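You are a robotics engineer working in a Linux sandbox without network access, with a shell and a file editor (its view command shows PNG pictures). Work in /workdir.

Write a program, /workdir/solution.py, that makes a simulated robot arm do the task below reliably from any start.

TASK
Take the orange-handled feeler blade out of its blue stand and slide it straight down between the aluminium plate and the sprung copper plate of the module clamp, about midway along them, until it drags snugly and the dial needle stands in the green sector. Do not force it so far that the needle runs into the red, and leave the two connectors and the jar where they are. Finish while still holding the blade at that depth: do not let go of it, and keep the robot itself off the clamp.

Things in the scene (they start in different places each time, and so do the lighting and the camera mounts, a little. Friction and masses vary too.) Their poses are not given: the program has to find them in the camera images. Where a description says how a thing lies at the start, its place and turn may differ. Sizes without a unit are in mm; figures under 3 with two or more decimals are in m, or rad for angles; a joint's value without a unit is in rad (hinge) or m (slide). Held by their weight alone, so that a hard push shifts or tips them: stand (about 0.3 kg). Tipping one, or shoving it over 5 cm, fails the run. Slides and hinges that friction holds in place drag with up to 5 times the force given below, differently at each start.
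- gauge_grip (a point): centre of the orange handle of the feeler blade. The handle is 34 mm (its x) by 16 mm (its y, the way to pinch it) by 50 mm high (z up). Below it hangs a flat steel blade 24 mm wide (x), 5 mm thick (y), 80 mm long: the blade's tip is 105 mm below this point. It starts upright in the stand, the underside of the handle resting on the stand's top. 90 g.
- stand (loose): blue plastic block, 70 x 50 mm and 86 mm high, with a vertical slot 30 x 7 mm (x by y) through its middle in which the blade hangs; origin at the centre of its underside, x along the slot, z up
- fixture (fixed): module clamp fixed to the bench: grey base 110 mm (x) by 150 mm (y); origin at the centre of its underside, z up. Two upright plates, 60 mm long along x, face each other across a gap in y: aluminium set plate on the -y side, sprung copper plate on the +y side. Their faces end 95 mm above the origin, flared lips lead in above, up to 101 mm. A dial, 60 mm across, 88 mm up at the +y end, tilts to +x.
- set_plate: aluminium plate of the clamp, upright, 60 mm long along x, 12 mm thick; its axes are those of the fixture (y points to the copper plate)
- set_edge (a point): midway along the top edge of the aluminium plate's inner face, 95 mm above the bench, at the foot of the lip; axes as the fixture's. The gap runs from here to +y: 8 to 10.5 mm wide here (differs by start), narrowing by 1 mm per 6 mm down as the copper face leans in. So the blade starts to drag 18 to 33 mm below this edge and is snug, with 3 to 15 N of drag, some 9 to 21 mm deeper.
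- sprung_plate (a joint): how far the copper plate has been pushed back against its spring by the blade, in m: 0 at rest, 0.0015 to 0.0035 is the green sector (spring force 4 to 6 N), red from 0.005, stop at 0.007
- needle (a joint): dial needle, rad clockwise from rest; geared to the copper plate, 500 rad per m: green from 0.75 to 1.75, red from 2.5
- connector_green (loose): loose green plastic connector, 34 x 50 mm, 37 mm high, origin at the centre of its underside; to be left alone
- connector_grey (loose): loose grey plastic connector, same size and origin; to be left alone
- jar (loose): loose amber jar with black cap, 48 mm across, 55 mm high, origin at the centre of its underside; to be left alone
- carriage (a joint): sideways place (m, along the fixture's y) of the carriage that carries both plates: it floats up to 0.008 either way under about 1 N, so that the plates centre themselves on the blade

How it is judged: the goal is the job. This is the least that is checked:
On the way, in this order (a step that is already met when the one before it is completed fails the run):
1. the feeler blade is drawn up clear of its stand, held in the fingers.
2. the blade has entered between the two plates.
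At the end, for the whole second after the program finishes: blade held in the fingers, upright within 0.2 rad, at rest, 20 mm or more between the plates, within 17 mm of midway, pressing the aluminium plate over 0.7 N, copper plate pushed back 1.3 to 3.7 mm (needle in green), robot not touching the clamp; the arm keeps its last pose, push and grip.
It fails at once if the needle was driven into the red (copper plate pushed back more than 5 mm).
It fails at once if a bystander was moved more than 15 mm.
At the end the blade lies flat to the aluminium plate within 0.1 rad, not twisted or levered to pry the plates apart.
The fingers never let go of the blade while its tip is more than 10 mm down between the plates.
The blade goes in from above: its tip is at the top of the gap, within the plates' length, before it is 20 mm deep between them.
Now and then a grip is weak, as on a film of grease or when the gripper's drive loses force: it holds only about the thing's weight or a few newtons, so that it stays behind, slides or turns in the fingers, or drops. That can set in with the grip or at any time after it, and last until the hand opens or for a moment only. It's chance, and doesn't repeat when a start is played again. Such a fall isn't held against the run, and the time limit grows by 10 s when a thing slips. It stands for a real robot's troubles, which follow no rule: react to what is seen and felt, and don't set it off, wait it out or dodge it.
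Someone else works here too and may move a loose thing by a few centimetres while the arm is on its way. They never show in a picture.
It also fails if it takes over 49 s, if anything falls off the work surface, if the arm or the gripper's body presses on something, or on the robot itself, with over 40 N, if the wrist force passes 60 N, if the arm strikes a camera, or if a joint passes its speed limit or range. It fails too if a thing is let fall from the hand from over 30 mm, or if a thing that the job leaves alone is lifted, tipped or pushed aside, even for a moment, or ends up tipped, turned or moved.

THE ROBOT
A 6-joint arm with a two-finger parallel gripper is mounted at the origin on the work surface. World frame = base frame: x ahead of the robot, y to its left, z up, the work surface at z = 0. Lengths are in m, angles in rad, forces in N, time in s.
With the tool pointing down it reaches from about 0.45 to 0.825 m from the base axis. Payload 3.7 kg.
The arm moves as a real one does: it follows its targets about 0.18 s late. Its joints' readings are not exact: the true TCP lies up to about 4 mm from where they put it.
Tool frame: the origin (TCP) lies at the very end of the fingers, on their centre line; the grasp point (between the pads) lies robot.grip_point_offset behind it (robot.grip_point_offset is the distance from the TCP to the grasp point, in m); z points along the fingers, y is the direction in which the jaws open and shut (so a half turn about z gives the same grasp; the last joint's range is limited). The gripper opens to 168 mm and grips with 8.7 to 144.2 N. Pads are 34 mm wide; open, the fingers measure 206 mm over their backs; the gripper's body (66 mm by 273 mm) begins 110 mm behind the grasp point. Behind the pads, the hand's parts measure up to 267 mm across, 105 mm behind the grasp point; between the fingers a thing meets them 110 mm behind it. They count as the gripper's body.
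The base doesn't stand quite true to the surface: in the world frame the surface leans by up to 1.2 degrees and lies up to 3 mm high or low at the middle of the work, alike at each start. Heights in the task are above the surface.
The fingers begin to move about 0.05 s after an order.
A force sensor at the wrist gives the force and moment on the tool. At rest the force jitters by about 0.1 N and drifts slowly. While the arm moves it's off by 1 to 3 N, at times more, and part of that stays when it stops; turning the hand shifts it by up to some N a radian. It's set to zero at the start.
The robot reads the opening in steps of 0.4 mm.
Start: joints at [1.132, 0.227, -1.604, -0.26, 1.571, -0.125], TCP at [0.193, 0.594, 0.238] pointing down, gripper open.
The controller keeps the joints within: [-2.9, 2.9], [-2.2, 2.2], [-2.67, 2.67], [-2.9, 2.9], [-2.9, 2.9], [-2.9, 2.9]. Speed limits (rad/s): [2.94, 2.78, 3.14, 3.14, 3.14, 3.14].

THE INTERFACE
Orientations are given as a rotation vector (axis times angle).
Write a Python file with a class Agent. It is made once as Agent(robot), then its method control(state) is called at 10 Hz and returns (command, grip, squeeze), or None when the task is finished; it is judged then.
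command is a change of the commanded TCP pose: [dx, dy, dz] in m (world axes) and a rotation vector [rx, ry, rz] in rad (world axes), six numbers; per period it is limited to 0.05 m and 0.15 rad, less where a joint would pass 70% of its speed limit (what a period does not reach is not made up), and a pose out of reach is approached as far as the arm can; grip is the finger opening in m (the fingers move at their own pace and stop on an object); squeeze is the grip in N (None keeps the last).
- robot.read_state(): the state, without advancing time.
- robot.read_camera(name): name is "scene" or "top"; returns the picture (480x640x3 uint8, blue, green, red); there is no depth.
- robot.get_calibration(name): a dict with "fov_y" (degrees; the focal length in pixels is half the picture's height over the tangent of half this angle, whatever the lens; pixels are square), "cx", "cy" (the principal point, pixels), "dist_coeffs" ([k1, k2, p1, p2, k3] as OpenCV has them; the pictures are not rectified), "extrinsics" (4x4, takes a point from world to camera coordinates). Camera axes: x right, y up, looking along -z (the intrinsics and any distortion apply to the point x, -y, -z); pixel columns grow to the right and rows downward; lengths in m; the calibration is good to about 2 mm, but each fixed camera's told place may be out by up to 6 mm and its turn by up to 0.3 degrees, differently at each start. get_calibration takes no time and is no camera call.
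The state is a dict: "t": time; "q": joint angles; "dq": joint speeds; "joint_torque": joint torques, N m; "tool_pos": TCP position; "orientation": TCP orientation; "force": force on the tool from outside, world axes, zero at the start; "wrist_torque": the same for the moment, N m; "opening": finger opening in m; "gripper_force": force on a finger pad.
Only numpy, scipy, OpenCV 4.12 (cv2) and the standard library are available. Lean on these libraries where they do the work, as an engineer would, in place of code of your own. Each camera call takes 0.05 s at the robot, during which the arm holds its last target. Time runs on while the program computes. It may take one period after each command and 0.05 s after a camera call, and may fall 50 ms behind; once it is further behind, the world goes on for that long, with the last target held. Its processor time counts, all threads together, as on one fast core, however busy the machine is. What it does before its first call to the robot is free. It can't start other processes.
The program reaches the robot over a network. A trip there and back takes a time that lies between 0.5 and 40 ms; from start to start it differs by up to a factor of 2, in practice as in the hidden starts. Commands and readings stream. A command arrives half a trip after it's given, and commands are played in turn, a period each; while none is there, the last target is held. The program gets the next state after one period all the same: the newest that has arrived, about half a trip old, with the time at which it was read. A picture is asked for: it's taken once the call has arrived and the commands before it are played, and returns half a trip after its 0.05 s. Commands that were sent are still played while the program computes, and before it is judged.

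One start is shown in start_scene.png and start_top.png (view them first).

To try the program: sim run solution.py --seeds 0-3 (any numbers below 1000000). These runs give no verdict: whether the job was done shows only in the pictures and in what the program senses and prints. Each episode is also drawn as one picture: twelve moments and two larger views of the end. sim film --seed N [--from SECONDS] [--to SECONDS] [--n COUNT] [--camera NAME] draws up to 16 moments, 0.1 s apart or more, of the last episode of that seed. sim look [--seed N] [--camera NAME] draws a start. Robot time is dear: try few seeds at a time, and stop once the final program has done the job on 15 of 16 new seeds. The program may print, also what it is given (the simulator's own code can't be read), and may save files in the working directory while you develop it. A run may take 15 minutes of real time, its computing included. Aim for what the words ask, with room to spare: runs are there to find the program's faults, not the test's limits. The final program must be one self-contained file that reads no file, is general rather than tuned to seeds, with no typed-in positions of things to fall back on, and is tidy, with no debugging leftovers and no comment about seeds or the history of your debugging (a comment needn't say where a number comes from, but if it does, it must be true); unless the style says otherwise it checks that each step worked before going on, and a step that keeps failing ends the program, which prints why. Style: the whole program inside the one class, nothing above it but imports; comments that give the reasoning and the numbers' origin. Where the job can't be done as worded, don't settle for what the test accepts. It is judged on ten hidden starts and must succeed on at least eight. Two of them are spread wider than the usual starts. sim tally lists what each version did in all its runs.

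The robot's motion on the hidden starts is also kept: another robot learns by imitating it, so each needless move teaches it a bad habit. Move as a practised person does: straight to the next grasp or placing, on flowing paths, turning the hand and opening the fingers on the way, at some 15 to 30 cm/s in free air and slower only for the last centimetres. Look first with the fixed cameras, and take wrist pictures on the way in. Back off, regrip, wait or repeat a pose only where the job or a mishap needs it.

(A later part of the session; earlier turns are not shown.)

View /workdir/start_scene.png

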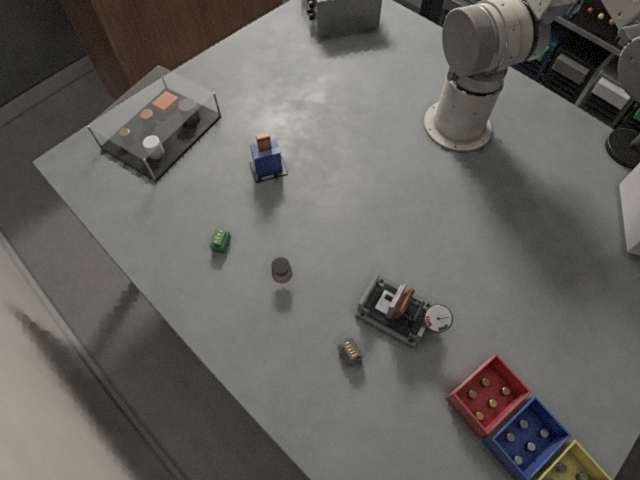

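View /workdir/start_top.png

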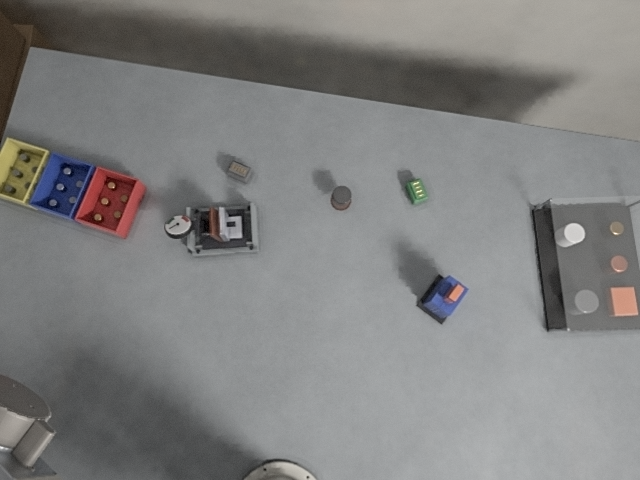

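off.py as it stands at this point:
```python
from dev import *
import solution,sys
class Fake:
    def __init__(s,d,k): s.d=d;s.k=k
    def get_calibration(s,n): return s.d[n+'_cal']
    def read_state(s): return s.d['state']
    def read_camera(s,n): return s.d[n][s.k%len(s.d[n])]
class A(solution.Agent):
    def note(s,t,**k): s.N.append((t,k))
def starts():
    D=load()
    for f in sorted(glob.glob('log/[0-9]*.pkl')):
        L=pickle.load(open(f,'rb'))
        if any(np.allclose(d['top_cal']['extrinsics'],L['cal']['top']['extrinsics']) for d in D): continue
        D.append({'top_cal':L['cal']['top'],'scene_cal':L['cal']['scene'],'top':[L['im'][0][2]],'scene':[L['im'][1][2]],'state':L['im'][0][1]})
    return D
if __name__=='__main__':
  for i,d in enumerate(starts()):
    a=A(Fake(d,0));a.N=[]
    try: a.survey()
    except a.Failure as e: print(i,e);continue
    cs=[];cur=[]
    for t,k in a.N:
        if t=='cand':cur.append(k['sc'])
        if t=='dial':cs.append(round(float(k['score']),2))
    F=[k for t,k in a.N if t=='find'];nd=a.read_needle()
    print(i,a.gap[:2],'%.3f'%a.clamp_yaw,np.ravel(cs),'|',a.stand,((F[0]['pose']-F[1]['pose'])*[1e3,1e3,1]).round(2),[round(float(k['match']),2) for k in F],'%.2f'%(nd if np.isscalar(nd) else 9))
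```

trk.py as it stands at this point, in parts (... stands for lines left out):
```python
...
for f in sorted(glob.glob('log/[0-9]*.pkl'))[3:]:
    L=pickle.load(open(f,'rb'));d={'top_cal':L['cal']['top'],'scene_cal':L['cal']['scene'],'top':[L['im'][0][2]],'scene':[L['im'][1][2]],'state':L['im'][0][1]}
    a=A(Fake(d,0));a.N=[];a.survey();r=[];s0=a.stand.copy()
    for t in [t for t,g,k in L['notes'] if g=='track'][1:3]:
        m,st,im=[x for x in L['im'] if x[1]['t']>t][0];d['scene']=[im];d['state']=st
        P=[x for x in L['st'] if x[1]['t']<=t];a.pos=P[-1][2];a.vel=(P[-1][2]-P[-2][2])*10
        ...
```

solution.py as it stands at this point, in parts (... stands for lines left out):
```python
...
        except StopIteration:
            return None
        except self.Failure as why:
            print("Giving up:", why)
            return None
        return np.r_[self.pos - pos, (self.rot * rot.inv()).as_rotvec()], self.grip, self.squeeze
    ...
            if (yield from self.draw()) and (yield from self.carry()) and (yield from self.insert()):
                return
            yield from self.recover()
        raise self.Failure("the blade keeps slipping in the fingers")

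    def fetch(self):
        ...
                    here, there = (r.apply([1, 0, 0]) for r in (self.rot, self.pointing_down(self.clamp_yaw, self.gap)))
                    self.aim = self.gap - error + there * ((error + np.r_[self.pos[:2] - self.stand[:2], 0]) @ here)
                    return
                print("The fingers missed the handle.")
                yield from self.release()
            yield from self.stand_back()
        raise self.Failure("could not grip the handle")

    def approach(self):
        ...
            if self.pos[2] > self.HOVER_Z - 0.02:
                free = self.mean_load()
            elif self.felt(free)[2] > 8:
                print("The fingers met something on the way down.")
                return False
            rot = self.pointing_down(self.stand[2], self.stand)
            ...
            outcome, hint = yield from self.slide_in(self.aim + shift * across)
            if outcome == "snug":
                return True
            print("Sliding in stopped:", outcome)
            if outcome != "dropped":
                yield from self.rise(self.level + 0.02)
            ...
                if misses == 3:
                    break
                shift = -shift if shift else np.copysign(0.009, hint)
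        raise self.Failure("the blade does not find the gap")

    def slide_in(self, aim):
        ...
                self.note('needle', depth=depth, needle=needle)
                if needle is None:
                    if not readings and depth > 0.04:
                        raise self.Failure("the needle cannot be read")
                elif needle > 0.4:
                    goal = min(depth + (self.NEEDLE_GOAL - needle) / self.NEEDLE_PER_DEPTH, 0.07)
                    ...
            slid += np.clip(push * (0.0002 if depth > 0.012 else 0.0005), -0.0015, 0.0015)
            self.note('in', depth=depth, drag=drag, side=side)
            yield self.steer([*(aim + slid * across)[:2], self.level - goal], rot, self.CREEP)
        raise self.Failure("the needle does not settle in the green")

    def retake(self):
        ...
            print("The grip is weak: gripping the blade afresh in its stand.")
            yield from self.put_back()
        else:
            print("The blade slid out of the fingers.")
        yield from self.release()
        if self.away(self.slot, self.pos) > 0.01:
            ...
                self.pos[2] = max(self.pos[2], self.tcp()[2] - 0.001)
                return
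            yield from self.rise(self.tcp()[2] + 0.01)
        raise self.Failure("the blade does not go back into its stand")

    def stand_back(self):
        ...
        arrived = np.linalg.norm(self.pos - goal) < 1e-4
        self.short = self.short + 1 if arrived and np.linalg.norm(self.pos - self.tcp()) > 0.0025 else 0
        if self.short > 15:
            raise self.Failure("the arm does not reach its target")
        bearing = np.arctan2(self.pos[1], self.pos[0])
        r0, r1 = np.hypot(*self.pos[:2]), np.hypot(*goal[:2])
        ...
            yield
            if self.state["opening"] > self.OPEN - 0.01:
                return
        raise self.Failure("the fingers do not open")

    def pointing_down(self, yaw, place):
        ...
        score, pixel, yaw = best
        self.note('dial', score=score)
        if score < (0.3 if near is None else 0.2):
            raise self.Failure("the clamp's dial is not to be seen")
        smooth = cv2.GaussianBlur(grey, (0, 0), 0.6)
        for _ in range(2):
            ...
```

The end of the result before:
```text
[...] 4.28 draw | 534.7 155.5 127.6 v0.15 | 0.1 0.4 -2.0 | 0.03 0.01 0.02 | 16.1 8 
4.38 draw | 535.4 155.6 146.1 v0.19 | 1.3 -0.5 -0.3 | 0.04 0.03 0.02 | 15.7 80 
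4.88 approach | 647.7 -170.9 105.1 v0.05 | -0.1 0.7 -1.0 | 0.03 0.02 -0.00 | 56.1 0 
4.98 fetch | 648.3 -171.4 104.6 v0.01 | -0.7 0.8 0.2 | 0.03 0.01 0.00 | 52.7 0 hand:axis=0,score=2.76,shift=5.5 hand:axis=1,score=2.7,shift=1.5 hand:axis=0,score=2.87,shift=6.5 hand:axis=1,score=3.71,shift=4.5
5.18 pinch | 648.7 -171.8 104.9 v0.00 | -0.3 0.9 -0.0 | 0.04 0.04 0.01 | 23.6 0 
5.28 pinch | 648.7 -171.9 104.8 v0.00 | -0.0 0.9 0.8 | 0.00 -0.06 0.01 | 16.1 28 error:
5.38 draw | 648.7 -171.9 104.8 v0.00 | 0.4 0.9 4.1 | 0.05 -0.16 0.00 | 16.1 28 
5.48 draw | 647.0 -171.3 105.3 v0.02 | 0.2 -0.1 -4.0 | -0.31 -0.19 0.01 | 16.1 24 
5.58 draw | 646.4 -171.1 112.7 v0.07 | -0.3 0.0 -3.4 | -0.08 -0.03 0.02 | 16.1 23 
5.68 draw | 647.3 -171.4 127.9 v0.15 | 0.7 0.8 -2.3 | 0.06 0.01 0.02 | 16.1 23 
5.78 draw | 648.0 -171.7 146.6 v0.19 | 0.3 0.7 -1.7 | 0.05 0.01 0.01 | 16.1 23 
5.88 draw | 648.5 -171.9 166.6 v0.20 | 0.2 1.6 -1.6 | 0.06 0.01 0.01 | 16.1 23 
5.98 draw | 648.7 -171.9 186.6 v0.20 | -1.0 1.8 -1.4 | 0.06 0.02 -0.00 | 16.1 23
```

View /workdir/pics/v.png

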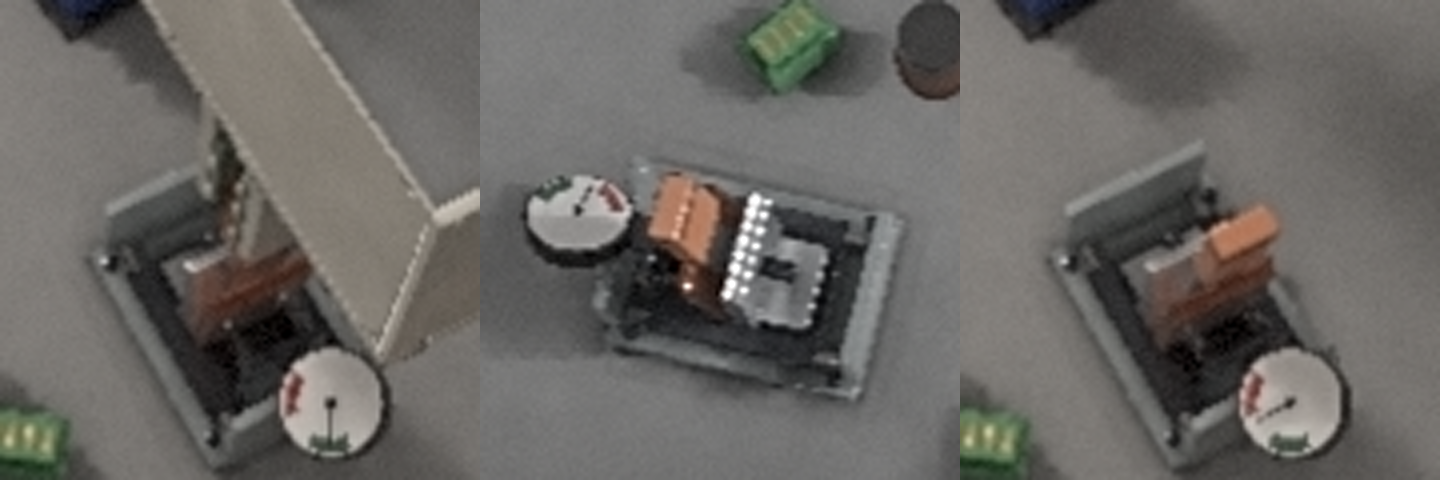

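```bash
cd /workdir; cat > src.py <<'E'
import cv2
import numpy as np
from scipy.optimize import least_squares
from scipy.spatial.transform import Rotation


class Agent:
    """Draws the feeler blade from its stand and slides it into the clamp until the needle is mid-green.

    The fixed cameras find the stand and the clamp, the wrist moment centres the blade in the
    gap, and the needle, read by the scene camera, sets the depth. The steps of the job are
    generators that yield once per control period. Units are m, rad, N and s. Numbers marked
    "measured" come from pictures or force readings of this cell; other sizes are the task's.
    """

    PERIOD = 0.1
    FAST = 0.28    # in free air
    CREEP = 0.022  # near contact: landing on a lip at this pace stays under 30 N (measured)

    # The clamp's frame here lies on the bench below the middle of the gap, with the fixture's axes.
    EDGE = 0.095                             # height of the top of the gap
    HUB = np.array([0.0015, 0.0865, 0.088])  # the needle's pivot (x, y measured); rides with the plates
    DIAL_TILT = 0.52                         # of the dial's face towards +x (measured)
    NEEDLE_REST = -0.6                       # clockwise from +y (measured)
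    NEEDLE_GOAL = 1.25                       # middle of the green, 0.75 to 1.75
    NEEDLE_PER_DEPTH = 500 / 6               # 500 rad per m of plate travel, behind a 1 in 6 wedge

    # Heights of the TCP. In the stand the handle spans 86 to 136 mm and the tip is 6 mm up.
    TIP_IN_STAND = 0.006
    GRASP_Z = 0.103  # pads on the upper two thirds of the handle
    HOVER_Z = 0.18   # fingertips 44 mm over the handle
    CARRY_Z = 0.24   # blade tip about 40 mm over the lips

    OPEN = 0.056    # 20 mm of room each side of the handle, yet slim enough to miss a clamp close by
    SQUEEZE = 28.0  # ample for 15 N of drag
    TIGHT = 80.0    # once the grip has slackened or slipped
    LEVER = 0.39    # from the wrist sensor to the blade's tip (measured as moment over force)

    class Failure(Exception):
        """A step that cannot be made to work; it ends the program."""

    class Camera:
        """A fixed camera, with its axes turned into OpenCV's."""

        def __init__(self, cal):
            self.f = 240 / np.tan(np.radians(cal["fov_y"]) / 2)
            self.K = np.array([[self.f, 0, cal["cx"]], [0, self.f, cal["cy"]], [0, 0, 1]])
            self.dist = np.asarray(cal["dist_coeffs"], float)
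            pose = np.diag([1, -1, -1, 1]) @ np.asarray(cal["extrinsics"])
            self.R = pose[:3, :3]
            self.origin = -self.R.T @ pose[:3, 3]

        def project(self, points):
            """Pixels of world points; cv2.projectPoints would also work out a Jacobian for each."""
            p = (points - self.origin) @ self.R.T
            x, y = p[..., 0] / p[..., 2], p[..., 1] / p[..., 2]
            k1, k2, p1, p2, k3 = self.dist
            r = x * x + y * y
            s = 1 + r * (k1 + r * (k2 + r * k3))
            u = x * s + 2 * p1 * x * y + p2 * (r + 2 * x * x)
            v = y * s + 2 * p2 * x * y + p1 * (r + 2 * y * y)
            return np.stack([u, v], -1) * self.f + self.K[:2, 2]

        def locate(self, pixel, z):
            """The world point at height z that a pixel shows."""
            xy = cv2.undistortPoints(np.reshape(pixel, (1, 1, 2)).astype(float), self.K, self.dist)
            ray = np.append(xy, 1) @ self.R
            return self.origin + ray * (z - self.origin[2]) / ray[2]

        def sample(self, image, points):
            """A one-channel image's values at an array of world points."""
            uv = self.project(points).astype(np.float32)
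            values = cv2.remap(image, uv.reshape(-1, uv.shape[-2], 2), None, cv2.INTER_LINEAR,
                               borderMode=cv2.BORDER_REPLICATE)
            return values.reshape(uv.shape[:-1])

    def __init__(self, robot):
        cv2.setNumThreads(1)
        self.robot = robot
        self.cams = {name: self.Camera(robot.get_calibration(name)) for name in ("top", "scene")}
        self.state = robot.read_state()
        self.pos = np.array(self.state["tool_pos"])  # pos, rot, vel and spin are the commanded ones
        self.rot = Rotation.from_rotvec(self.state["orientation"])
        self.vel, self.spin = np.zeros(3), 0.0
        self.short = 0  # periods for which the arm has stood short of its target
        self.grip, self.squeeze, self.gripped = self.OPEN, self.SQUEEZE, False
        self.loads = []  # wrist force and moment, one entry per period
        self.steps = self.job()

    def control(self, state):
        self.state = state
        self.loads.append(np.r_[state["force"], state["wrist_torque"]])
        if self.gripped and not self.firm():
            self.squeeze = self.TIGHT
        pos, rot = self.pos.copy(), self.rot
        try:
            next(self.steps)
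        except StopIteration:
            return None
        except self.Failure as why:
            print("Giving up:", why)
            return None
        return np.r_[self.pos - pos, (self.rot * rot.inv()).as_rotvec()], self.grip, self.squeeze

    # ------------------------------------------------------------------ the job

    def job(self):
        self.survey()
        for _ in range(4):
            yield from self.fetch()
            if (yield from self.draw()) and (yield from self.carry()) and (yield from self.insert()):
                return
            yield from self.recover()
        raise self.Failure("the blade keeps slipping in the fingers")

    def fetch(self):
        """Grip the handle, and work out where the TCP must go to put the blade over the gap."""
        for _ in range(3):
            if (yield from self.approach()):
                # The arm stands still while the fingers close: the moment to see where the hand really is.
                self.grip = 0.0
                yield
                error = self.sight_hand()
                if (yield from self.pinch()):
                    # The pads centre the handle across its thickness; along its width it keeps the error.
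                    here = self.rot.apply([1, 0, 0])
                    there = self.pointing_down(self.clamp_yaw, self.gap).apply([1, 0, 0])
                    self.aim = self.gap - error + there * (error @ here)
                    return
                print("The fingers missed the handle.")
                yield from self.release()
            yield from self.stand_back()
        raise self.Failure("could not grip the handle")

    def approach(self):
        """Swing over the stand and sink round the handle in one move; False if that is not safe."""
        # The stand may be moved meanwhile. Look 11 cm out, and again before the fingers pass the handle.
        looks, free = [0.11, 0.012], self.mean_load()
        while self.tcp()[2] > self.GRASP_Z + 0.005 or self.away(self.stand, self.tcp()) > 0.003:
            away = self.away(self.stand, self.pos)
            if looks and away < looks[0]:
                looks = [d for d in looks if d < away]
                if not self.track_stand() and not looks:
                    print("The stand is not where it was, and the hand hides it.")
                    return False
            if self.pos[2] > self.HOVER_Z - 0.02:
                free = self.mean_load()
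            elif (self.loads[-1] - free)[2] > 8:
                print("The fingers met something on the way down.")
                return False
            rot = self.pointing_down(self.stand[2], self.stand)
            if self.away(self.stand, self.pos) < 0.02 and self.askew(rot) < 0.15:
                yield self.steer([*self.stand[:2], self.GRASP_Z], rot, 0.13)
            else:
                yield self.steer([*self.stand[:2], self.HOVER_Z], rot, self.FAST)
        return True

    def draw(self):
        """Lift straight up; False if the blade stays behind or tightening does not restore the grip."""
        self.slot, self.slot_rot = np.r_[self.pos[:2], self.GRASP_Z], self.rot
        self.level = self.EDGE + self.tcp()[2] - self.TIP_IN_STAND  # TCP height with the tip at the gap's top
        slack = 0
        # 80 mm of blade, plus the 30 mm that the handle can slide down without leaving the pads.
        while self.tcp()[2] < self.GRASP_Z + 0.11:
            slack = 0 if self.firm() else slack + 1
            if slack > 2 or not self.holding():
                return False
            yield self.steer([*self.slot[:2], self.CARRY_Z], self.rot, 0.2)
        return True

    def carry(self):
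        """Swing to the clamp, turning on the way; the last 3 cm blend into the descent."""
        rot = self.pointing_down(self.clamp_yaw, self.gap)
        while self.away(self.aim, self.pos) > 0.03 or self.askew(rot) > 0.1:
            if not self.holding():
                return False
            yield self.steer([*self.aim[:2], self.CARRY_Z], rot, self.FAST)
        return True

    def insert(self):
        """Slide the blade in, trying to either side after a miss; False if it needs a fresh grip."""
        across, misses, shift = self.turn(self.clamp_yaw)[:, 1], 0, 0.0
        for _ in range(5):
            aim = self.aim + shift * across
            yield from self.line_up(aim)
            outcome, hint = yield from self.slide_in(aim)
            if outcome == "snug":
                return True
            print("Sliding in stopped:", outcome)
            if self.holding():
                yield from self.rise(self.level + 0.02)
            if not self.holding():
                if not (yield from self.retake(aim)):
                    return False
            elif outcome == "slipped":
                return False
            else:
                misses += 1
                if misses == 3:
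                    break
                # The lips catch 6 mm either way (measured), so 9 mm aside covers errors of 3 to 15 mm.
                shift = -shift if shift else np.copysign(0.009, hint)
        raise self.Failure("the blade does not find the gap")

    def line_up(self, aim):
        """Come down over the gap, slowing to a creep 8 mm above the lips, as heights are a few mm unsure."""
        rot, slow = self.pointing_down(self.clamp_yaw, self.gap), self.level + 0.014
        while self.holding() and (self.tcp()[2] > slow + 0.007 or self.away(aim, self.tcp()) > 0.003):
            over = self.away(aim, self.pos) < 0.001 and self.away(aim, self.tcp()) < 0.012
            if over and self.pos[2] > slow - 0.003:
                speed = np.clip(5 * (self.pos[2] - slow), self.CREEP, 0.12)
                yield self.steer([*aim[:2], self.level], rot, speed)
            else:
                yield self.steer([*aim[:2], min(slow, self.pos[2])], rot, 0.17)

    def slide_in(self, aim):
        """Creep down until the needle is mid-green. Returns the outcome and, after a miss, the side to try."""
        rot, across = self.pointing_down(self.clamp_yaw, self.gap), self.turn(self.clamp_yaw)[:, 1]
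        free, slid = self.mean_load(2), 0.0
        # Drag starts 18 to 33 mm down and red comes 30 mm later, so 50 mm finds the wedge with time to stop.
        goal, readings, since, slipped = 0.05, [], 0, False
        for _ in range(90):
            if not self.holding():
                return "dropped", 0
            depth, load = self.level - self.tcp()[2], self.loads[-1] - free
            # The long lever makes the moment a far quieter gauge of side force than the force reading.
            drag, side = load[2], np.cross(load[3:], [0, 0, -1]) @ across / self.LEVER
            if depth < -0.011 and abs(side) < 0.5 and drag < 3:
                free = self.mean_load(2)
            stuck = drag > 5 + abs(side) and not readings  # a lip's slope pushes aside about as hard as up
            dragging = (self.mean_load(2) - free)[2] > 2   # comes early if the blade has slid down in the pads
            since += 1
            if stuck or (since >= 3 and (depth > 0.018 or dragging)):
                since, needle = 0, self.read_needle()
                depth = self.level - self.robot.read_state()["tool_pos"][2]
                self.note('needle', depth=depth, needle=needle)
                if needle is None:
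                    if not readings and depth > 0.04:
                        raise self.Failure("the needle cannot be read")
                elif needle > 0.4:  # brushing the copper plate alone turns it up to about 0.35 (measured)
                    # At 70 mm the fingertips are still over 15 mm above the lips.
                    goal = min(depth + (self.NEEDLE_GOAL - needle) / self.NEEDLE_PER_DEPTH, 0.07)
                    # The spring presses with 5 N; with under 1.2 N left on the hand, the aluminium has the rest.
                    settled = abs(self.pos[2] - self.tcp()[2]) < 0.002 and -1.2 < side < 4
                    if settled and abs(needle - self.NEEDLE_GOAL) < 0.2:
                        return "snug", 0
                    # 7 mm should turn the needle 0.58 rad. If not, the pads slide: grip harder, once.
                    if depth > 0.068 or any(depth - d > 0.007 and needle - n < 0.15 for d, n in readings):
                        if slipped:
                            return "slipped", 0
                        self.squeeze, readings, slipped = self.TIGHT, [], True
                    readings.append((depth, needle))
                elif depth > 0.048:
                    # Either the blade rests in the wedge while the pads slide on, or it is outside the plates.
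                    return "slipped" if (self.mean_load(6) - free)[2] > 0.6 else "missed", -slid
                elif stuck and depth < 0.014:
                    # The top of a lip slopes outwards, so the gap lies against the push.
                    return "blocked", -slid or -side
            if drag > 25:
                return "blocked", -slid
            # Give way sideways, briskly in the lips and gently in the stiff wedge. The dead band
            # leans towards the aluminium plate, which the blade must end up pressing.
            push = side - np.clip(side, -0.5, 1.0)
            slid += np.clip(push * (0.0002 if depth > 0.012 else 0.0005), -0.0015, 0.0015)
            self.note('in', depth=depth, drag=drag, side=side)
            yield self.steer([*(aim + slid * across)[:2], self.level - goal], rot, self.CREEP)
        raise self.Failure("the needle does not settle in the green")

    # ------------------------------------------------------------------ mishaps

    def retake(self, aim):
        """Grip a blade that the fingers lost over the gap and draw it out again; False if it is not there."""
        # Left alone in the wedge it leans on the copper plate, its handle some 20 mm aside.
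        yield from self.release(0.1)
        goal = [*aim[:2], self.level - 0.032]
        while np.linalg.norm(self.tcp() - goal) > 0.003:
            yield self.steer(goal, self.rot, 0.08)
        if not (yield from self.pinch()):
            return False
        yield from self.rise(self.level + 0.02)
        return True

    def recover(self):
        """Open the hand with the blade in its stand, ready for a fresh grip."""
        if self.holding():
            print("The grip is weak: putting the blade back to grip it afresh.")
            yield from self.put_back()
        else:
            print("The blade slid out of the fingers.")
        yield from self.release()
        if self.away(self.slot, self.pos) > 0.01:
            yield from self.stand_back()

    def put_back(self):
        """Lower the blade into the slot it came from, which has only 1 mm of room each side."""
        above, floor = self.CARRY_Z - 0.02, self.GRASP_Z
        if self.away(self.slot, self.pos) > 0.01:
            floor -= 0.006  # sliding in has pushed the handle up in the pads; shorten its drop
            yield from self.rise(above)
            while self.away(self.slot, self.tcp()) > 0.002 or self.askew(self.slot_rot) > 0.005:
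                if not self.holding():
                    return
                yield self.steer([*self.slot[:2], above], self.slot_rot, 0.2)
        for shift in (0, 0.0015, -0.0015, 0.003, -0.003):
            aim = self.slot + self.slot_rot.apply([0, shift, 0])
            for _ in range(4):
                yield self.steer([*aim[:2], self.pos[2]], self.slot_rot, 0.05)
            free = self.mean_load(2)
            while self.holding() and self.tcp()[2] > floor + 0.003:
                # A weak grip can press with little more than twice the blade's 0.9 N weight.
                entering = self.tcp()[2] > self.GRASP_Z + 0.04
                if (self.mean_load(2) - free)[2] > (1.4 if entering else 4):
                    break
                yield self.steer([*aim[:2], floor], self.slot_rot, 0.026)
            if not self.holding() or self.tcp()[2] < self.GRASP_Z + 0.035:
                self.pos[2] = max(self.pos[2], self.tcp()[2] - 0.001)
                return
            yield from self.rise(self.tcp()[2] + 0.008)
        raise self.Failure("the blade does not go back into its stand")

    def stand_back(self):
        """Swing clear, away from the scene camera, and find the stand afresh."""
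        yield from self.rise(self.HOVER_Z)
        spot = self.turn(-0.3) @ [*self.stand[:2], self.CARRY_Z]
        while self.away(spot, self.tcp()) > 0.01:
            yield self.steer(spot, self.rot, self.FAST)
        self.find_stand({name: self.look(name) for name in self.cams})

    # ------------------------------------------------------------------ moving and feeling

    def steer(self, goal, rot, speed):
        """Advance the commanded pose by one period. Velocity carries over, so moves flow into each other."""
        def pace(distance, limit, brake):
            """The speed from which braking, period by period, just stops at the distance."""
            step = brake * self.PERIOD / 2
            return min(limit, np.sqrt(step ** 2 + 2 * brake * distance) - 0.9 * step, distance / self.PERIOD)

        arrived = np.linalg.norm(self.pos - goal) < 1e-4
        self.short = self.short + 1 if arrived and np.linalg.norm(self.pos - self.tcp()) > 0.0025 else 0
        if self.short > 15:
            raise self.Failure("the arm does not reach its target")

        # Travel round the base, since a straight chord could cut inside the 0.45 m inner reach.
        bearing = np.arctan2(self.pos[1], self.pos[0])
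        r0, r1 = np.hypot(*self.pos[:2]), np.hypot(*goal[:2])
        swing = np.arctan2(goal[1], goal[0]) - bearing
        flat = self.turn(bearing) @ [r1 - r0, swing * (r0 + r1) / 2, 0]
        run, climb = np.linalg.norm(flat) + 1e-9, goal[2] - self.pos[2]
        want = flat / run * pace(run, speed, 0.45)
        share = min(1, 1.5 * abs(climb) / np.hypot(run, climb))  # height, like the turn, is done a little early
        want[2] = np.sign(climb) * pace(abs(climb), speed * share, 0.45)
        self.vel = self.vel + np.clip(want - self.vel, -0.06, 0.06)
        self.pos = self.pos + self.vel * self.PERIOD

        twist = (rot * self.rot.inv()).as_rotvec()
        angle = np.linalg.norm(twist) + 1e-9
        self.spin = min(self.spin + 0.3, pace(angle, np.clip(1.2 * angle * speed / run, 0.2, 1.1), 2.5))
        self.rot = Rotation.from_rotvec(twist / angle * self.spin * self.PERIOD) * self.rot

    def rise(self, z):
        goal, self.vel = [*self.pos[:2], z + 0.004], np.zeros(3)
        while self.tcp()[2] < z:
            yield self.steer(goal, self.rot, 0.15)

    def pinch(self):
        """Close the fingers; True if the handle is between them."""
        self.grip, self.squeeze, self.vel = 0.0, self.SQUEEZE, np.zeros(3)
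        for _ in range(12):
            yield
            if self.firm() or self.state["opening"] < 0.01:
                break
        self.gripped = self.holding()
        return self.gripped

    def release(self, width=OPEN):
        self.grip, self.squeeze, self.gripped, self.vel = width, self.SQUEEZE, False, np.zeros(3)
        for _ in range(15):
            yield
            if self.state["opening"] > width - 0.01:
                return
        raise self.Failure("the fingers do not open")

    def pointing_down(self, yaw, place):
        """Of the two equal grasps, the one facing away from the base, which keeps the last joint in range."""
        easy = (np.arctan2(place[1], place[0]) + np.arctan2(self.gap[1], self.gap[0])) / 2
        return Rotation.from_euler("xz", [np.pi, easy + (yaw - easy + np.pi / 2) % np.pi - np.pi / 2])

    def askew(self, rot):
        return (rot * self.rot.inv()).magnitude()

    def tcp(self):
        return self.state["tool_pos"]

    def holding(self):
        """Whether the opening fits the 16 mm handle."""
        return 0.012 < self.state["opening"] < 0.021

    def firm(self):
        return self.holding() and self.state["gripper_force"] > 0.7 * self.SQUEEZE

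    def mean_load(self, count=3):
        return np.mean(self.loads[-count:], axis=0)

    def note(self, *a, **k): pass

    # ------------------------------------------------------------------ seeing

    def look(self, name):
        """A picture as brightness and colour maps, relative to the grey bench so that lighting cancels."""
        bgr = self.robot.read_camera(name).astype(np.float32)
        bench = np.median(bgr[120:360:8, 160:480:8].reshape(-1, 3), axis=0)
        b, g, r = cv2.split(bgr / bench)
        total = b + r + 0.25  # the constant keeps noise in dark places from passing for colour
        return {"grey": (b + g + r) / 3, "warm": (r - b) / total, "green": (g - r) / total,
                "blue": (b - np.maximum(r, g)) / total, "orange": (r - np.maximum(b, g)) / total}

    def survey(self):
        """Find the clamp and the stand before the arm gets in the way."""
        views = {name: self.look(name) for name in self.cams}
        top, scene = self.cams["top"], self.cams["scene"]
        hub, yaw = self.find_dial(top, views["top"])
        hubs = {"top": hub, "scene": self.find_dial(scene, views["scene"], near=hub)[0]}
        self.note('hubs', hubs=hubs)
        # Each camera is out by several mm; the steeper one minds the bench's height less.
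        # Shift both to agree on the dial, so that either can be used alone from here on.
        self.hub = 0.55 * hubs["top"] + 0.45 * hubs["scene"]
        for name, cam in self.cams.items():
            cam.origin = cam.origin + self.hub - hubs[name]
        yaws = yaw + np.arange(-0.2, 0.2, 0.004)
        scores = sum(self.clamp_edges(cam, views[name], yaws) for name, cam in self.cams.items())
        self.clamp_yaw = yaws[scores.argmax()]
        self.gap = self.hub - self.turn(self.clamp_yaw) @ self.HUB
        self.scale = scene.sample(views["scene"]["grey"], self.scale_points())
        self.find_stand(views)

    def find_dial(self, cam, view, near=None):
        """The needle's pivot and the clamp's rough yaw."""
        # Candidates are dark dots on bright patches; the dial is about 28 pixels across.
        grey = view["grey"]
        dot = (np.minimum(cv2.blur(grey, (15, 15)) / (cv2.blur(grey, (41, 41)) + 0.01) - 1, 0.3)
               + cv2.GaussianBlur(grey, (0, 0), 3) - cv2.GaussianBlur(grey, (0, 0), 1))
        bright = cv2.blur(grey, (11, 11)) > 0.7
        peaks = np.argwhere((dot == cv2.dilate(dot, np.ones((7, 7)))) & bright)[:, ::-1]
        if near is not None:
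            peaks = peaks[np.linalg.norm(peaks - cam.project(near), axis=1) < 16]
        peaks = peaks[np.argsort(-dot[peaks[:, 1], peaks[:, 0]])[:60]]

        # At the right yaw the true one has its white face, both sectors and the copper plate in place.
        yaws = np.arange(-np.pi, np.pi, 0.1)
        turns = np.array([self.turn(a).T for a in yaws])
        face = self.dial_points(0.012, np.linspace(0.8, 5.5, 12)) @ turns
        red = self.dial_points(0.022, np.linspace(2.7, 3.3, 4)) @ turns
        green = self.dial_points(0.022, np.linspace(0.95, 1.55, 4)) @ turns
        copper = (np.linspace((-0.025, 0.008, self.EDGE), (0.025, 0.008, self.EDGE), 6) - self.HUB) @ turns
        best, pixel, yaw = 0.0, None, None
        for u, v in peaks:
            hub = cam.locate((u, v), self.HUB[2])
            cues = [cam.sample(grey, face + hub).min(1) / (grey[v, u] + 0.05) - 1,
                    -4 * cam.sample(view["green"], red + hub).mean(1),
                    8 * cam.sample(view["green"], green + hub).mean(1),
                    4 * cam.sample(view["warm"], copper + hub).mean(1)]
            score = np.clip(cues, 0, 1).prod(0) ** 0.25
            if score.max() > best:
                best, pixel, yaw = score.max(), np.array([u, v]), yaws[score.argmax()]
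        self.note('dial', score=best)
        if best < (0.3 if near is None else 0.15):  # measured: over 0.5 from above, other things under 0.25
            raise self.Failure("the clamp's dial is not to be seen")

        # The centroid of the dark pivot gives a fraction of a pixel.
        smooth = cv2.GaussianBlur(grey, (0, 0), 0.6)
        for _ in range(2):
            px = self.window(pixel, 9)
            value, reach = smooth[px[:, 1], px[:, 0]], np.linalg.norm(px - pixel, axis=1)
            near_by = reach < 3.5
            depth = 1 - value[near_by] / np.median(value[reach < 8])
            weight = np.maximum(depth - 0.6 * depth.max(), 1e-6)
            pixel = weight @ px[near_by] / weight.sum()
        return cam.locate(pixel, self.HUB[2]), yaw

    def clamp_edges(self, cam, view, yaws):
        """How well the clamp's clearest edges (measured, mirrored in x) show at each yaw about the dial."""
        turns = np.array([self.turn(a).T for a in yaws])
        edges = (  # map, gain, the edge's ends, a step towards its higher side
            ("grey", 2, (0.046, -0.05, 0.024), (0.046, 0.04, 0.024), (0.002, 0, 0)),        # dark carriage
            ("grey", 2, (0.0255, -0.044, 0.024), (0.0255, -0.02, 0.024), (-0.002, 0, 0)),   # aluminium foot
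            ("grey", 2, (0, -0.046, 0.024), (0.024, -0.046, 0.024), (0, 0.002, 0)),         # the foot's back
            ("warm", 4, (0.03, 0.005, self.EDGE), (0.03, 0.015, self.EDGE), (-0.003, 0, 0)))  # copper's end
        score = 0
        for key, gain, start, end, step in edges:
            line = np.linspace(start, end, 12)
            for mirror in ([1, 1, 1], [-1, 1, 1]):
                high, low = (cam.sample(view[key], (side * mirror - self.HUB) @ turns + self.hub).mean(1)
                             for side in (line + step, line - step))
                score = score + np.tanh(gain * (high - low))
        return score

    def read_needle(self):
        """The needle's angle from rest, or None if it does not show."""
        cam, grey = self.cams["scene"], self.look("scene")["grey"]
        axes = self.turn(self.clamp_yaw)
        # The dial floats with the carriage: first match its scale along y against the first picture.
        shifts = np.arange(-0.014, 0.014, 0.00025)[:, None] * axes[:, 1]
        scales = cam.sample(grey, self.scale_points() + shifts[:, None, None]).reshape(len(shifts), -1)
        likeness = cv2.matchTemplate(scales, self.scale.reshape(1, -1), cv2.TM_CCOEFF_NORMED)
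        hub = self.hub + shifts[likeness.argmax()]
        # The needle is darker than the face 0.35 rad to both sides of it, which the hand's shadow is not.
        angles = np.arange(-0.8, 3.4, 0.025)
        spokes = self.dial_points(np.linspace(0.007, 0.018, 8), angles[:, None]) @ axes.T + hub
        shade = cv2.GaussianBlur(np.log(cam.sample(grey, spokes) + 0.05), (1, 9), 2)
        line = (np.minimum(shade[:-28], shade[28:]) - shade[14:-14]).mean(1)
        self.note('read', shift=shifts[likeness.argmax()] @ axes[:, 1], dark=line.max(), second=0)
        return angles[14 + line.argmax()] if line.max() > 0.035 else None

    def scale_points(self):
        """World points over the dial's coloured sectors and rim."""
        ring = self.dial_points(np.linspace(0.019, 0.028, 7)[:, None], np.linspace(0.3, 3.9, 50))
        return ring @ self.turn(self.clamp_yaw).T + self.hub

    def dial_points(self, radius, reading):
        """Points on the dial's face, from the pivot, in the clamp's axes."""
        angle = reading + self.NEEDLE_REST
        down = radius * np.sin(angle)
        return np.stack([down * np.cos(self.DIAL_TILT), radius * np.cos(angle), -down * np.sin(self.DIAL_TILT)], -1)

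    def find_stand(self, views):
        """Set the stand's x, y and yaw. Of all orange things, the handle is the one ringed with blue."""
        a = np.linspace(0, 2 * np.pi, 24, endpoint=False)
        ring = np.stack([0.023 * np.cos(a), 0.023 * np.sin(a), np.full_like(a, -0.03)], 1)
        poses = []
        for name, cam in self.cams.items():
            view = views[name]
            _, _, stats, centres = cv2.connectedComponentsWithStats((view["orange"] > 0.06).astype(np.uint8))
            area = stats[:, cv2.CC_STAT_AREA]
            spots = [cam.locate(centre, 0.116) for centre in centres[(area > 40) & (area < 900)]]
            if spots:
                spot = max(spots, key=lambda p: np.clip(cam.sample(view["blue"], p + ring), 0, 0.1).mean())
                guesses = [np.r_[spot[:2], k * np.pi / 8] for k in range(8)]
                pose, match, seen, _ = self.fit_stand(cam, view, guesses)
                self.note('find', name=name, pose=pose, match=match, seen=seen)
                if match > 0.6 and seen > 0.6:
                    poses.append(self.sharpen_stand(cam, view, pose))
        if not poses:
            raise self.Failure("the blade is not to be seen in its stand")
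        poses = np.array(poses)
        self.stand = np.r_[poses[:, :2].mean(0), np.angle(np.exp(2j * poses[:, 2]).sum()) / 2]

    def track_stand(self):
        """Follow the stand if it was moved; False if it has gone and too little shows to tell where."""
        cam, view = self.cams["scene"], self.look("scene")  # by now the arm blocks the top camera
        px = self.window(cam.project(np.r_[self.stand[:2], 0.05]), 52)
        weight = np.clip(view["blue"][px[:, 1], px[:, 0]] - 0.04, 1e-6, 0.05)
        spot = cam.locate(weight @ px / weight.sum(), 0.05)
        guesses = [self.stand] + [np.r_[spot[:2], self.stand[2] + a] for a in (-0.5, 0, 0.5)]
        pose, match, seen, unmoved = self.fit_stand(cam, view, guesses)
        self.note('track', match=match, seen=seen, before=unmoved, d=self.away(pose, self.stand))
        if seen < 0.4 or match < 0.6:
            return unmoved > 0.6
        if self.away(pose, self.stand) > 0.007:  # less than that is the scatter of the fit (measured)
            fits = [self.fit_stand(cam, view, [pose + [0, 0, a]]) for a in (0, -0.8, 0.8)]
            self.note('moved', pose=pose, old=self.stand, match=match, seen=seen)
            self.stand = self.sharpen_stand(cam, view, max(fits, key=lambda fit: fit[1])[0])
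        return True

    def fit_stand(self, cam, view, guesses):
        """Fit the outlines of block and handle to the blue and orange that the hand leaves in view.

        Returns the pose, its overlap with the picture, the share of it in view, and the first guess's overlap.
        """
        px = self.window(cam.project(np.r_[np.mean(guesses, 0)[:2], 0.06]), 44)
        clear = self.unhidden(cam, px)
        blue, orange, grey = (view[key][px[:, 1], px[:, 0]] for key in ("blue", "orange", "grey"))
        # Sheen can wash the colours out, so judge them against the stand's own blue.
        vivid = np.clip(np.median(np.append(blue[blue > 0.04], 0.1)), 0.07, 0.16)
        blue, orange = np.clip(2 * blue / vivid - 0.5, 0, 1), np.clip(2 * orange / vivid - 0.3, 0, 1)
        glare = np.clip((grey - 1.05) / 0.15, 0, 1)  # a top face that mirrors a lamp need not look blue
        shapes = (self.box(0.07, 0.05, 0.005, 0.086), self.box(0.07, 0.05, 0.085, 0.086),
                  self.box(0.034, 0.016, 0.086, 0.136))

        def drawn(p):
            axes = self.turn(p[2])
            block, top, handle = (self.cover(cam.project(s @ axes.T + [p[0], p[1], 0]), px) for s in shapes)
            block = block * (1 - handle)
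            return block + np.minimum(blue - block, 0) * top * glare, handle

        def residual(p):
            block, handle = drawn(p)
            return np.r_[(block - blue) * clear, (handle - orange) * clear]

        def overlap(p):
            block, handle = drawn(p)
            shared = (np.minimum(block, blue) + np.minimum(handle, orange)) @ clear
            either = (np.maximum(block, blue) + handle) @ clear
            # 25 pixels' benefit of the doubt: a stand that is wholly hidden contradicts nothing.
            return (shared + 25) / (either + 25), (block + handle) @ clear / ((block + handle).sum() + 1e-6)

        start = min(guesses, key=lambda p: np.sum(residual(p) ** 2))
        pose = least_squares(residual, start, x_scale=[0.002, 0.002, 0.1], ftol=3e-3, max_nfev=10).x
        return pose, *overlap(pose), overlap(guesses[0])[0]

    def sharpen_stand(self, cam, view, pose):
        """Colour is blurred in the pictures; finish on the brightness edges of three level rectangles."""
        corners = np.array([(0.045, 0.035, 0.002),   # the dark foot (measured)
                            (0.035, 0.025, 0.086),   # the block's top
                            (0.018, 0.009, 0.136)])  # the handle's cap, a little wider than the handle
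        yaws, shifts = pose[2] + np.arange(-0.2, 0.201, 0.01), np.arange(-0.003, 0.0031, 0.0005)
        turns, shade = np.array([self.turn(a).T for a in yaws])[:, None], np.sqrt(view["grey"])
        scores = np.zeros((2, len(yaws), len(shifts)))  # each pair of sides finds its own shift
        for axis, (normal, along) in enumerate((np.eye(3)[[0, 1]], np.eye(3)[[1, 0]])):
            for corner in corners:
                edge = np.linspace(corner * (1 - 2 * along), corner, 14)[1:-1]
                for line in (edge, edge * (1 - 2 * normal)):
                    points = line + shifts[:, None, None] * normal
                    a, b = (cam.sample(shade, (points + d * normal) @ turns + [*pose[:2], 0])
                            for d in (0.001, -0.001))
                    scores[axis] += np.abs((a - b).mean(-1)) * (corner @ along)
        best = scores.max(2).sum(0).argmax()
        return np.r_[pose[:2] + self.turn(yaws[best])[:2, :2] @ shifts[scores[:, best].argmax(1)], yaws[best]]

    def unhidden(self, cam, px):
        """1 for pixels that fingers, gripper body and wrist leave free, allowing for their motion."""
        state = self.robot.read_state()
        finger, aside = self.box(0.034, 0.019, 0, 0.125), np.array([0, state["opening"] / 2 + 0.0095, 0])
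        hidden = 0
        for part in (finger + aside, finger - aside,
                     self.box(0.066, 0.273, 0.12, 0.265), self.box(0.09, 0.09, 0.265, 0.48)):
            corners = part @ self.hand_axes(state).T + state["tool_pos"]
            swept = np.vstack([corners + self.vel * dt for dt in (-0.08, 0.05)])
            hidden = np.maximum(hidden, self.cover(cam.project(swept), px, grow=4))
        return 1 - hidden

    def sight_hand(self):
        """Where the cameras see the hand, less where the joints put it.

        This cuts the aiming error at the gap from about 3.6 mm to about 2 mm (measured). The marker is
        the cream rim on top of the gripper's body: 63 by 266 mm, 263 mm above the TCP (measured).
        """
        shifts = np.arange(-0.02, 0.0201, 0.0005)
        # Axis, half size, where to sample (the wrist hides the middle), steps to get clear of the rim.
        rims = ((0, 0.0317, np.r_[-0.125:-0.06:20j, 0.06:0.125:20j], 7), (1, 0.133, np.r_[-0.026:0.026:24j], 10))
        total, weights = np.zeros(2), np.full(2, 0.05)  # no rim seen, no correction
        for name, weight in (("top", 0.7), ("scene", 0.3)):  # from above the rim shows more clearly
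            view, state = self.look(name), self.robot.read_state()
            axes, cream = self.hand_axes(state), np.log(view["grey"] + 0.1) + 3 * view["warm"]
            for axis, half, along, width in rims:
                score = 0
                for side in (-half, half):
                    points = np.full((len(shifts), len(along), 3), 0.263)
                    points[..., axis], points[..., 1 - axis] = side + shifts[:, None], along
                    profile = self.cams[name].sample(cream, points @ axes.T + state["tool_pos"]).mean(1)
                    a, b = profile - np.roll(profile, width), profile - np.roll(profile, -width)
                    score = score + (np.tanh(5 * a) + np.tanh(5 * b) + 2 * np.minimum(a, b))[10:-10]
                self.note('hand', name=name, axis=axis, score=score.max(), shift=shifts[10 + score.argmax()])
                if score.max() > 1:
                    total[axis] += weight * shifts[10 + score.argmax()]
                    weights[axis] += weight
        return axes[:, :2] @ (total / weights)

    # ------------------------------------------------------------------ geometry

    @staticmethod
    def away(a, b):
        """Level distance between two places."""
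        return np.hypot(a[0] - b[0], a[1] - b[1])

    @staticmethod
    def turn(yaw):
        return Rotation.from_rotvec([0, 0, yaw]).as_matrix()

    @staticmethod
    def hand_axes(state):
        """The tool's axes, turned over so that z runs up from the fingertips."""
        return Rotation.from_rotvec(state["orientation"]).as_matrix() * [1, -1, -1]

    @staticmethod
    def box(dx, dy, z0, z1):
        return np.array([[x * dx / 2, y * dy / 2, z] for x in (-1, 1) for y in (-1, 1) for z in (z0, z1)])

    @staticmethod
    def cover(corners, pixels, grow=0.0):
        """How far each pixel lies within the corners' hull, 0 to 1, soft enough to fit by gradient."""
        hull = corners[cv2.convexHull(corners.astype(np.float32), returnPoints=False)[:, 0]]
        edge = np.roll(hull, -1, 0) - hull
        normal = edge[:, ::-1] * [1, -1] / np.linalg.norm(edge, axis=1)[:, None]
        outside = (normal @ pixels.T - (normal * hull).sum(1)[:, None]).max(0)
        return 0.5 - 0.5 * np.tanh(outside - grow)

    @staticmethod
    def window(centre, half):
        """The pixels (column, row) of a square, cut to the picture."""
        u, v = np.round(centre).astype(int)
        return np.mgrid[max(u - half, 0):min(u + half, 640), max(v - half, 0):min(v + half, 480)].reshape(2, -1).T
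E
cp solution.py old.py; cp src.py solution.py; python3 off.py | cut -c1-140
python3 - <<'E'
from off import *
import old
class B(old.Agent):
    pass
X=[]
for d in starts():
    a=A(Fake(d,0));a.N=[];a.survey();b=B(Fake(d,0));b.survey();X.append(np.r_[(a.gap-b.gap)[:2]*1e3,a.clamp_yaw-b.clamp_yaw,(a.stand-b.stand)[:2]*1e3,a.stand[2]-b.stand[2]])
X=np.array(X);print(X.mean(0),np.abs(X).max(0))
E
sed -i "s/if g=='track'\]\[1:3\]/if g=='track'][:3][-2:]/" trk.py; python3 trk.py | cut -c13- | sed 's/seen//g' | tail -26
```

```text
0 [0.5566 0.0799] -0.382 [0.59 0.5 ] | [ 0.5503 -0.2339  0.2506] [ 2.34  3.25 -0.06] [0.82, 0.89] -0.02
1 [ 0.5444 -0.1033] 0.358 [0.65 0.61] | [ 0.6523  0.1773 -0.4371] [-0.92  0.96 -0.01] [0.8, 0.84] -0.07
2 [0.6101 0.1697] -0.318 [0.56 0.57] | [ 0.485  -0.0625 -0.1659] [-0.63 -3.44 -0.03] [0.83, 0.87] -0.02
3 [0.582  0.2218] -0.334 [0.58 0.61] | [ 0.6061 -0.2946 -0.1278] [-0.75  6.19 -3.04] [0.78, 0.88] -0.05
4 [ 0.4713 -0.2497] -0.166 [0.62 0.51] | [ 0.6145  0.0389 -0.6568] [-2.09 -3.15 -0.04] [0.79, 0.89] 0.00
5 [ 0.5313 -0.0742] 0.074 [0.58 0.53] | [ 0.5581  0.0933 -0.7585] [-2.36  0.32  0.01] [0.78, 0.87] 0.00
6 [0.5333 0.1461] -0.090 [0.55 0.53] | [ 0.5568 -0.1857  0.0593] [ 1.27 -0.26 -0.07] [0.85, 0.89] -0.05
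7 [ 0.3959 -0.2206] -0.210 [0.62 0.33] | [0.5516 0.1638 0.1299] [-5.4   0.84 -0.06] [0.79, 0.85] -0.02
8 [0.476  0.1556] 0.230 [0.63 0.51] | [ 0.6465 -0.2312 -0.2101] [ 2.58 -0.35  0.04] [0.82, 0.89] 0.00
9 [ 0.5622 -0.0672] 0.222 [0.62 0.5 ] | [0.4747 0.1005 0.4918] [-1.96 -1.63 -0.05] [0.75, 0.85] 0.00
10 [0.4864 0.0648] -0.278 [0.51 0.51] | [ 0.5606 -0.2295  0.4097] [ 1.18  3.08 -0.09] [0.84, 0.88] -0.02
11 [0.4237 0.2586] -0.370 [0.62 0.61] | [ 0.5413 -0.1856 -0.7914] [-0.78  0.57 -0.05] [0.75, 0.87] -0.02
12 [ 0.5943 -0.0418] -0.182 [0.57 0.56] | [ 0.548   0.2751 -0.6733] [-4.25 -0.31 -0.03] [0.81, 0.84] 0.00
13 [ 0.5907 -0.2627] -0.246 [0.61 0.47] | [ 0.4563  0.2397 -0.0766] [-4.09 -0.38 -0.05] [0.77, 0.83] -0.02
14 [ 0.6169 -0.0605] 0.290 [0.59 0.36] | [0.6677 0.1983 0.6467] [-1.42  0.24  0.02] [0.77, 0.82] 0.00
15 [0.4965 0.1336] -0.362 [0.55 0.59] | [ 0.49   -0.1545 -0.466 ] [ 1.93 -3.5   0.16] [0.83, 0.87] -0.02
16 [0.5374 0.0788] -0.322 [0.55 0.61] | [ 0.6128 -0.1392 -0.3384] [ 1.08 -2.4   0.09] [0.82, 0.88] 0.00
17 [0.5879 0.2356] -0.310 [0.6  0.62] | [ 0.6206 -0.0681  0.2193] [ 0.71  0.36 -0.1 ] [0.8, 0.86] -0.05
18 [ 0.4374 -0.09  ] 0.126 [0.56 0.45] | [0.5427 0.1449 0.285 ] [-2.63  1.08 -0.05] [0.79, 0.87] -0.05
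19 [ 0.443  -0.2759] 0.022 [0.49 0.45] | [ 0.4473  0.0362 -0.0332] [-6.31  1.69 -0.05] [0.75, 0.83] -0.02
20 [0.4247 0.1638] 0.174 [0.56 0.51] | [ 0.5039 -0.2094 -0.2146] [-1.61 -2.1   0.14] [0.85, 0.86] -0.02
21 [ 0.5025 -0.1118] 0.010 [0.57 0.53] | [ 0.5476  0.0946 -0.1992] [-1.33  0.32 -0.04] [0.81, 0.87] 0.00
22 [0.4587 0.0117] -0.090 [0.53 0.51] | [ 0.4217 -0.2437  0.4001] [-188.47 -885.31   -0.32] [0.81, 0.31] -0.02
23 [ 0.5311 -0.2471] -0.130 [0.54 0.45] | [ 0.4454  0.114  -0.3971] [-5.02  1.98 -0.01] [0.78, 0.87] -0.02
24 [0.5281 0.0835] -0.362 [0.59 0.52] | [ 0.5814 -0.069   0.3562] [ 3.94  0.66 -0.06] [0.84, 0.87] -0.02
25 [0.5631 0.0371] -0.178 [0.57 0.49] | [ 0.4426 -0.2373 -0.1455] [1.83 0.31 0.02] [0.81, 0.87] -0.02
26 [0.4595 0.2429] 0.082 [0.51 0.55] | [ 0.5229 -0.2297 -0.1836] [ 3.88  2.8  -2.97] [0.82, 0.87] -0.07
27 [ 0.5647 -0.2085] -0.014 [0.58 0.45] | [ 0.5763  0.1148 -0.3176] [-1.45 -1.15 -0.07] [0.78, 0.88] -0.02
28 [ 0.5192 -0.207 ] -0.342 [0.53 0.43] | [ 0.5357  0.1553 -0.2994] [-2.84 -2.6  -0.02] [0.83, 0.87] -0.02
29 [0.5296 0.1199] 0.262 [0.59 0.56] | [ 0.5436 -0.1323  0.4749] [-0.24  1.53 -0.08] [0.83, 0.82] 0.00
30 [0.513  0.1836] 0.158 [0.52 0.54] | [ 0.5743 -0.0707  0.3555] [-0.21  0.32 -0.06] [0.81, 0.85] 0.00
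31 [0.4425 0.1042] 0.274 [0.7  0.51] | [ 0.5121 -0.2397 -0.2954] [1.86 0.93 0.06] [0.82, 0.89] 0.00
32 [0.5775 0.1199] 0.378 [0.6  0.48] | [ 0.5692 -0.2    -0.4972] [-1.94  0.48  0.03] [0.81, 0.89] -0.02
33 [0.5946 0.1483] 0.254 [0.53 0.59] | [ 0.6104 -0.2367  0.1775] [-0.08  0.42 -0.06] [0.79, 0.87] -0.05
34 [0.6031 0.2307] 0.102 [0.59 0.53] | [ 0.6499 -0.1667  0.6836] [ 1.18  2.01 -0.07] [0.81, 0.86] 0.03
35 [0.5467 0.2611] -0.314 [0.66 0.66] | [ 0.6482 -0.1721  0.2242] [ 0.46 -0.89 -0.08] [0.79, 0.87] -0.05
36 [0.4828 0.2282] 0.158 [0.64 0.62] | [ 0.6705 -0.2573 -0.0876] [-1.13  3.09 -0.01] [0.81, 0.88] -0.02
37 [0.4616 0.1577] 0.094 [0.64 0.58] | [ 0.4901 -0.1497  0.2535] [-2.14 -0.61 -0.04] [0.82, 0.9] -0.02
38 [0.6095 0.2015] 0.382 [0.6  0.54] | [ 0.5725 -0.2574  0.0169] [3.83 5.95 0.01] [0.8, 0.88] -0.02
39 [ 0.5861 -0.1537] -0.214 [0.55 0.43] | [0.5384 0.1467 0.1456] [-0.77  1.47 -0.08] [0.8, 0.86] -0.02
[ 0.019   0.1839  0.0015  0.1294 -0.0469  0.0011] [0.5435 0.8557 0.004  1.7979 0.9552 0.0246]
1  0.34 m 0.93 b 0.89 d 4.9 :    back 22/0.19    back    back    back | 1  0.84 m 0.88 b 0.87 d 1.6 :  1/0.00  1/0.00  1/0.00  1/0.00  1/0.00
1  0.29 m 0.91 b 0.86 d 2.2 :    back    back    back    back    back | 1  0.70 m 0.89 b 0.86 d 2.0 :  3/0.02  3/0.03  3/0.03  3/0.03  3/0.03
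1  1.00 m 0.88 b 0.88 d 0.2 :  1/0.00  1/0.01  1/0.00  1/0.01  1/0.00 | 1  0.81 m 0.89 b 0.89 d 0.4 :  1/0.00  1/0.01  1/0.00  1/0.01  1/0.01
1  0.12 m 0.87 b 0.86 d 1.1 :    back    back    back    back    back | 1  0.84 m 0.89 b 0.88 d 2.7 :  0/0.01  0/0.01  0/0.01  0/0.01  0/0.01
1  0.97 m 0.85 b 0.85 d 0.4 :  0/0.00  0/0.00  0/0.00  0/0.01  0/0.01 | 1  0.86 m 0.83 b 0.83 d 0.6 :  1/0.00  1/0.00  1/0.01  1/0.00  1/0.00
1  0.78 m 0.90 b 0.86 d 3.2 :  2/0.03  2/0.03  2/0.03  2/0.03  2/0.03 | 1  0.82 m 0.89 b 0.86 d 2.6 :  2/0.01  2/0.02  2/0.02  2/0.02  2/0.01
1  0.36 m 0.91 b 0.89 d 3.6 :  1/0.04  0/0.04    back    back  0/0.04 | 1  0.82 m 0.89 b 0.89 d 1.4 :  1/0.02  1/0.02  1/0.02  1/0.02  1/0.02
1  1.00 m 0.83 b 0.81 d 3.3 :  3/0.01  3/0.02  3/0.00  3/0.00  3/0.01 | 1  0.96 m 0.83 b 0.81 d 3.5 :  3/0.01  3/0.01  3/0.01  3/0.01  3/0.01
1  1.00 m 0.87 b 0.86 d 0.6 :  1/0.01  1/0.01  1/0.01  1/0.01  1/0.01 | 1  0.88 m 0.87 b 0.87 d 0.8 :  1/0.00  1/0.00  1/0.00  1/0.01  1/0.00
1  0.19 m 0.92 b 0.85 d 4.1 :    back    back 20/0.09    back    back | 1  0.95 m 0.80 b 0.75 d 2.7 :  3/0.02  3/0.04  4/0.03  3/0.05  3/0.05
1  1.00 m 0.87 b 0.84 d 3.0 :  1/0.00  1/0.00  1/0.00  2/0.00  1/0.01 | 1  0.95 m 0.88 b 0.84 d 3.5 :  2/0.01  2/0.02  2/0.01  2/0.01  2/0.01
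1  0.12 m 0.87 b 0.86 d 1.0 :    back    back    back    back    back | 1  0.84 m 0.90 b 0.88 d 2.8 :  0/0.02  0/0.02  0/0.01  0/0.01  0/0.01
1  0.78 m 0.90 b 0.86 d 3.2 :  2/0.03  2/0.03  2/0.03  2/0.03  2/0.03 | 1  0.82 m 0.89 b 0.86 d 2.6 :  2/0.02  2/0.02  2/0.02  2/0.00  2/0.01
1  0.36 m 0.91 b 0.89 d 3.6 :    back  0/0.04 18/0.02    back    back | 1  0.82 m 0.89 b 0.89 d 1.4 :  1/0.02  1/0.02  1/0.02  1/0.02  1/0.02
1  0.30 m 0.90 b 0.88 d 3.8 :    back    back    back    back    back | 1  0.93 m 0.82 b 0.80 d 1.4 :  1/0.01  1/0.00  1/0.00  1/0.00  1/0.00
1  0.57 m 0.88 b 0.87 d 2.5 :  0/0.02  0/0.02  0/0.01  0/0.02  0/0.01 | 1  0.91 m 0.85 b 0.84 d 0.3 :  1/0.00  1/0.01  1/0.00  1/0.01  1/0.01
1  0.31 m 0.94 b 0.91 d 1.3 :    back    back    back    back    back | 1  0.77 m 0.89 b 0.88 d 2.1 :  0/0.00  0/0.00  0/0.00  0/0.01  0/0.00
1  0.62 m 0.91 b 0.90 d 1.9 :  3/0.05  3/0.04  3/0.05  3/0.04  3/0.04 | 1  0.72 m 0.89 b 0.89 d 1.4 :  1/0.00  1/0.00  1/0.00  1/0.00  1/0.00
1  0.24 m 0.89 b 0.82 d 6.5 :    back    back    back    back    back | 1  0.83 m 0.87 b 0.87 d 1.9 :  1/0.01  0/0.00  1/0.00  0/0.00  0/0.00
1  0.16 m 0.92 b 0.87 d 2.0 :    back    back    back    back    back | 1  0.95 m 0.85 b 0.84 d 2.3 :  1/0.01  1/0.01  1/0.01  1/0.01  1/0.01
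1  0.31 m 0.92 b 0.90 d 2.5 :    back    back    back    back    back | 1  0.79 m 0.88 b 0.87 d 1.4 :  2/0.01  1/0.01  2/0.01  2/0.01  2/0.01
1  0.75 m 0.89 b 0.89 d 0.4 :  1/0.01  1/0.02  1/0.02  1/0.01  1/0.01 | 1  1.00 m 0.88 b 0.87 d 1.5 :  0/0.01  1/0.02  1/0.01  1/0.02  1/0.02
1  0.33 m 0.94 b 0.89 d 3.6 :    back  1/0.02  1/0.02    back  1/0.02 | 1  0.89 m 0.91 b 0.91 d 1.1 :  1/0.00  1/0.00  1/0.00  1/0.00  1/0.00
1  0.25 m 0.94 b 0.92 d 2.0 :    back 19/0.10 15/0.37    back    back | 1  0.75 m 0.90 b 0.87 d 3.9 :  2/0.01  2/0.01  2/0.01  2/0.01  2/0.01
1  1.00 m 0.86 b 0.84 d 1.4 :  1/0.02  1/0.02  1/0.02  1/0.02  1/0.02 | 1  0.96 m 0.86 b 0.84 d 1.5 :  1/0.01  1/0.01  1/0.01  1/0.01  1/0.01
98 0.0976]
```

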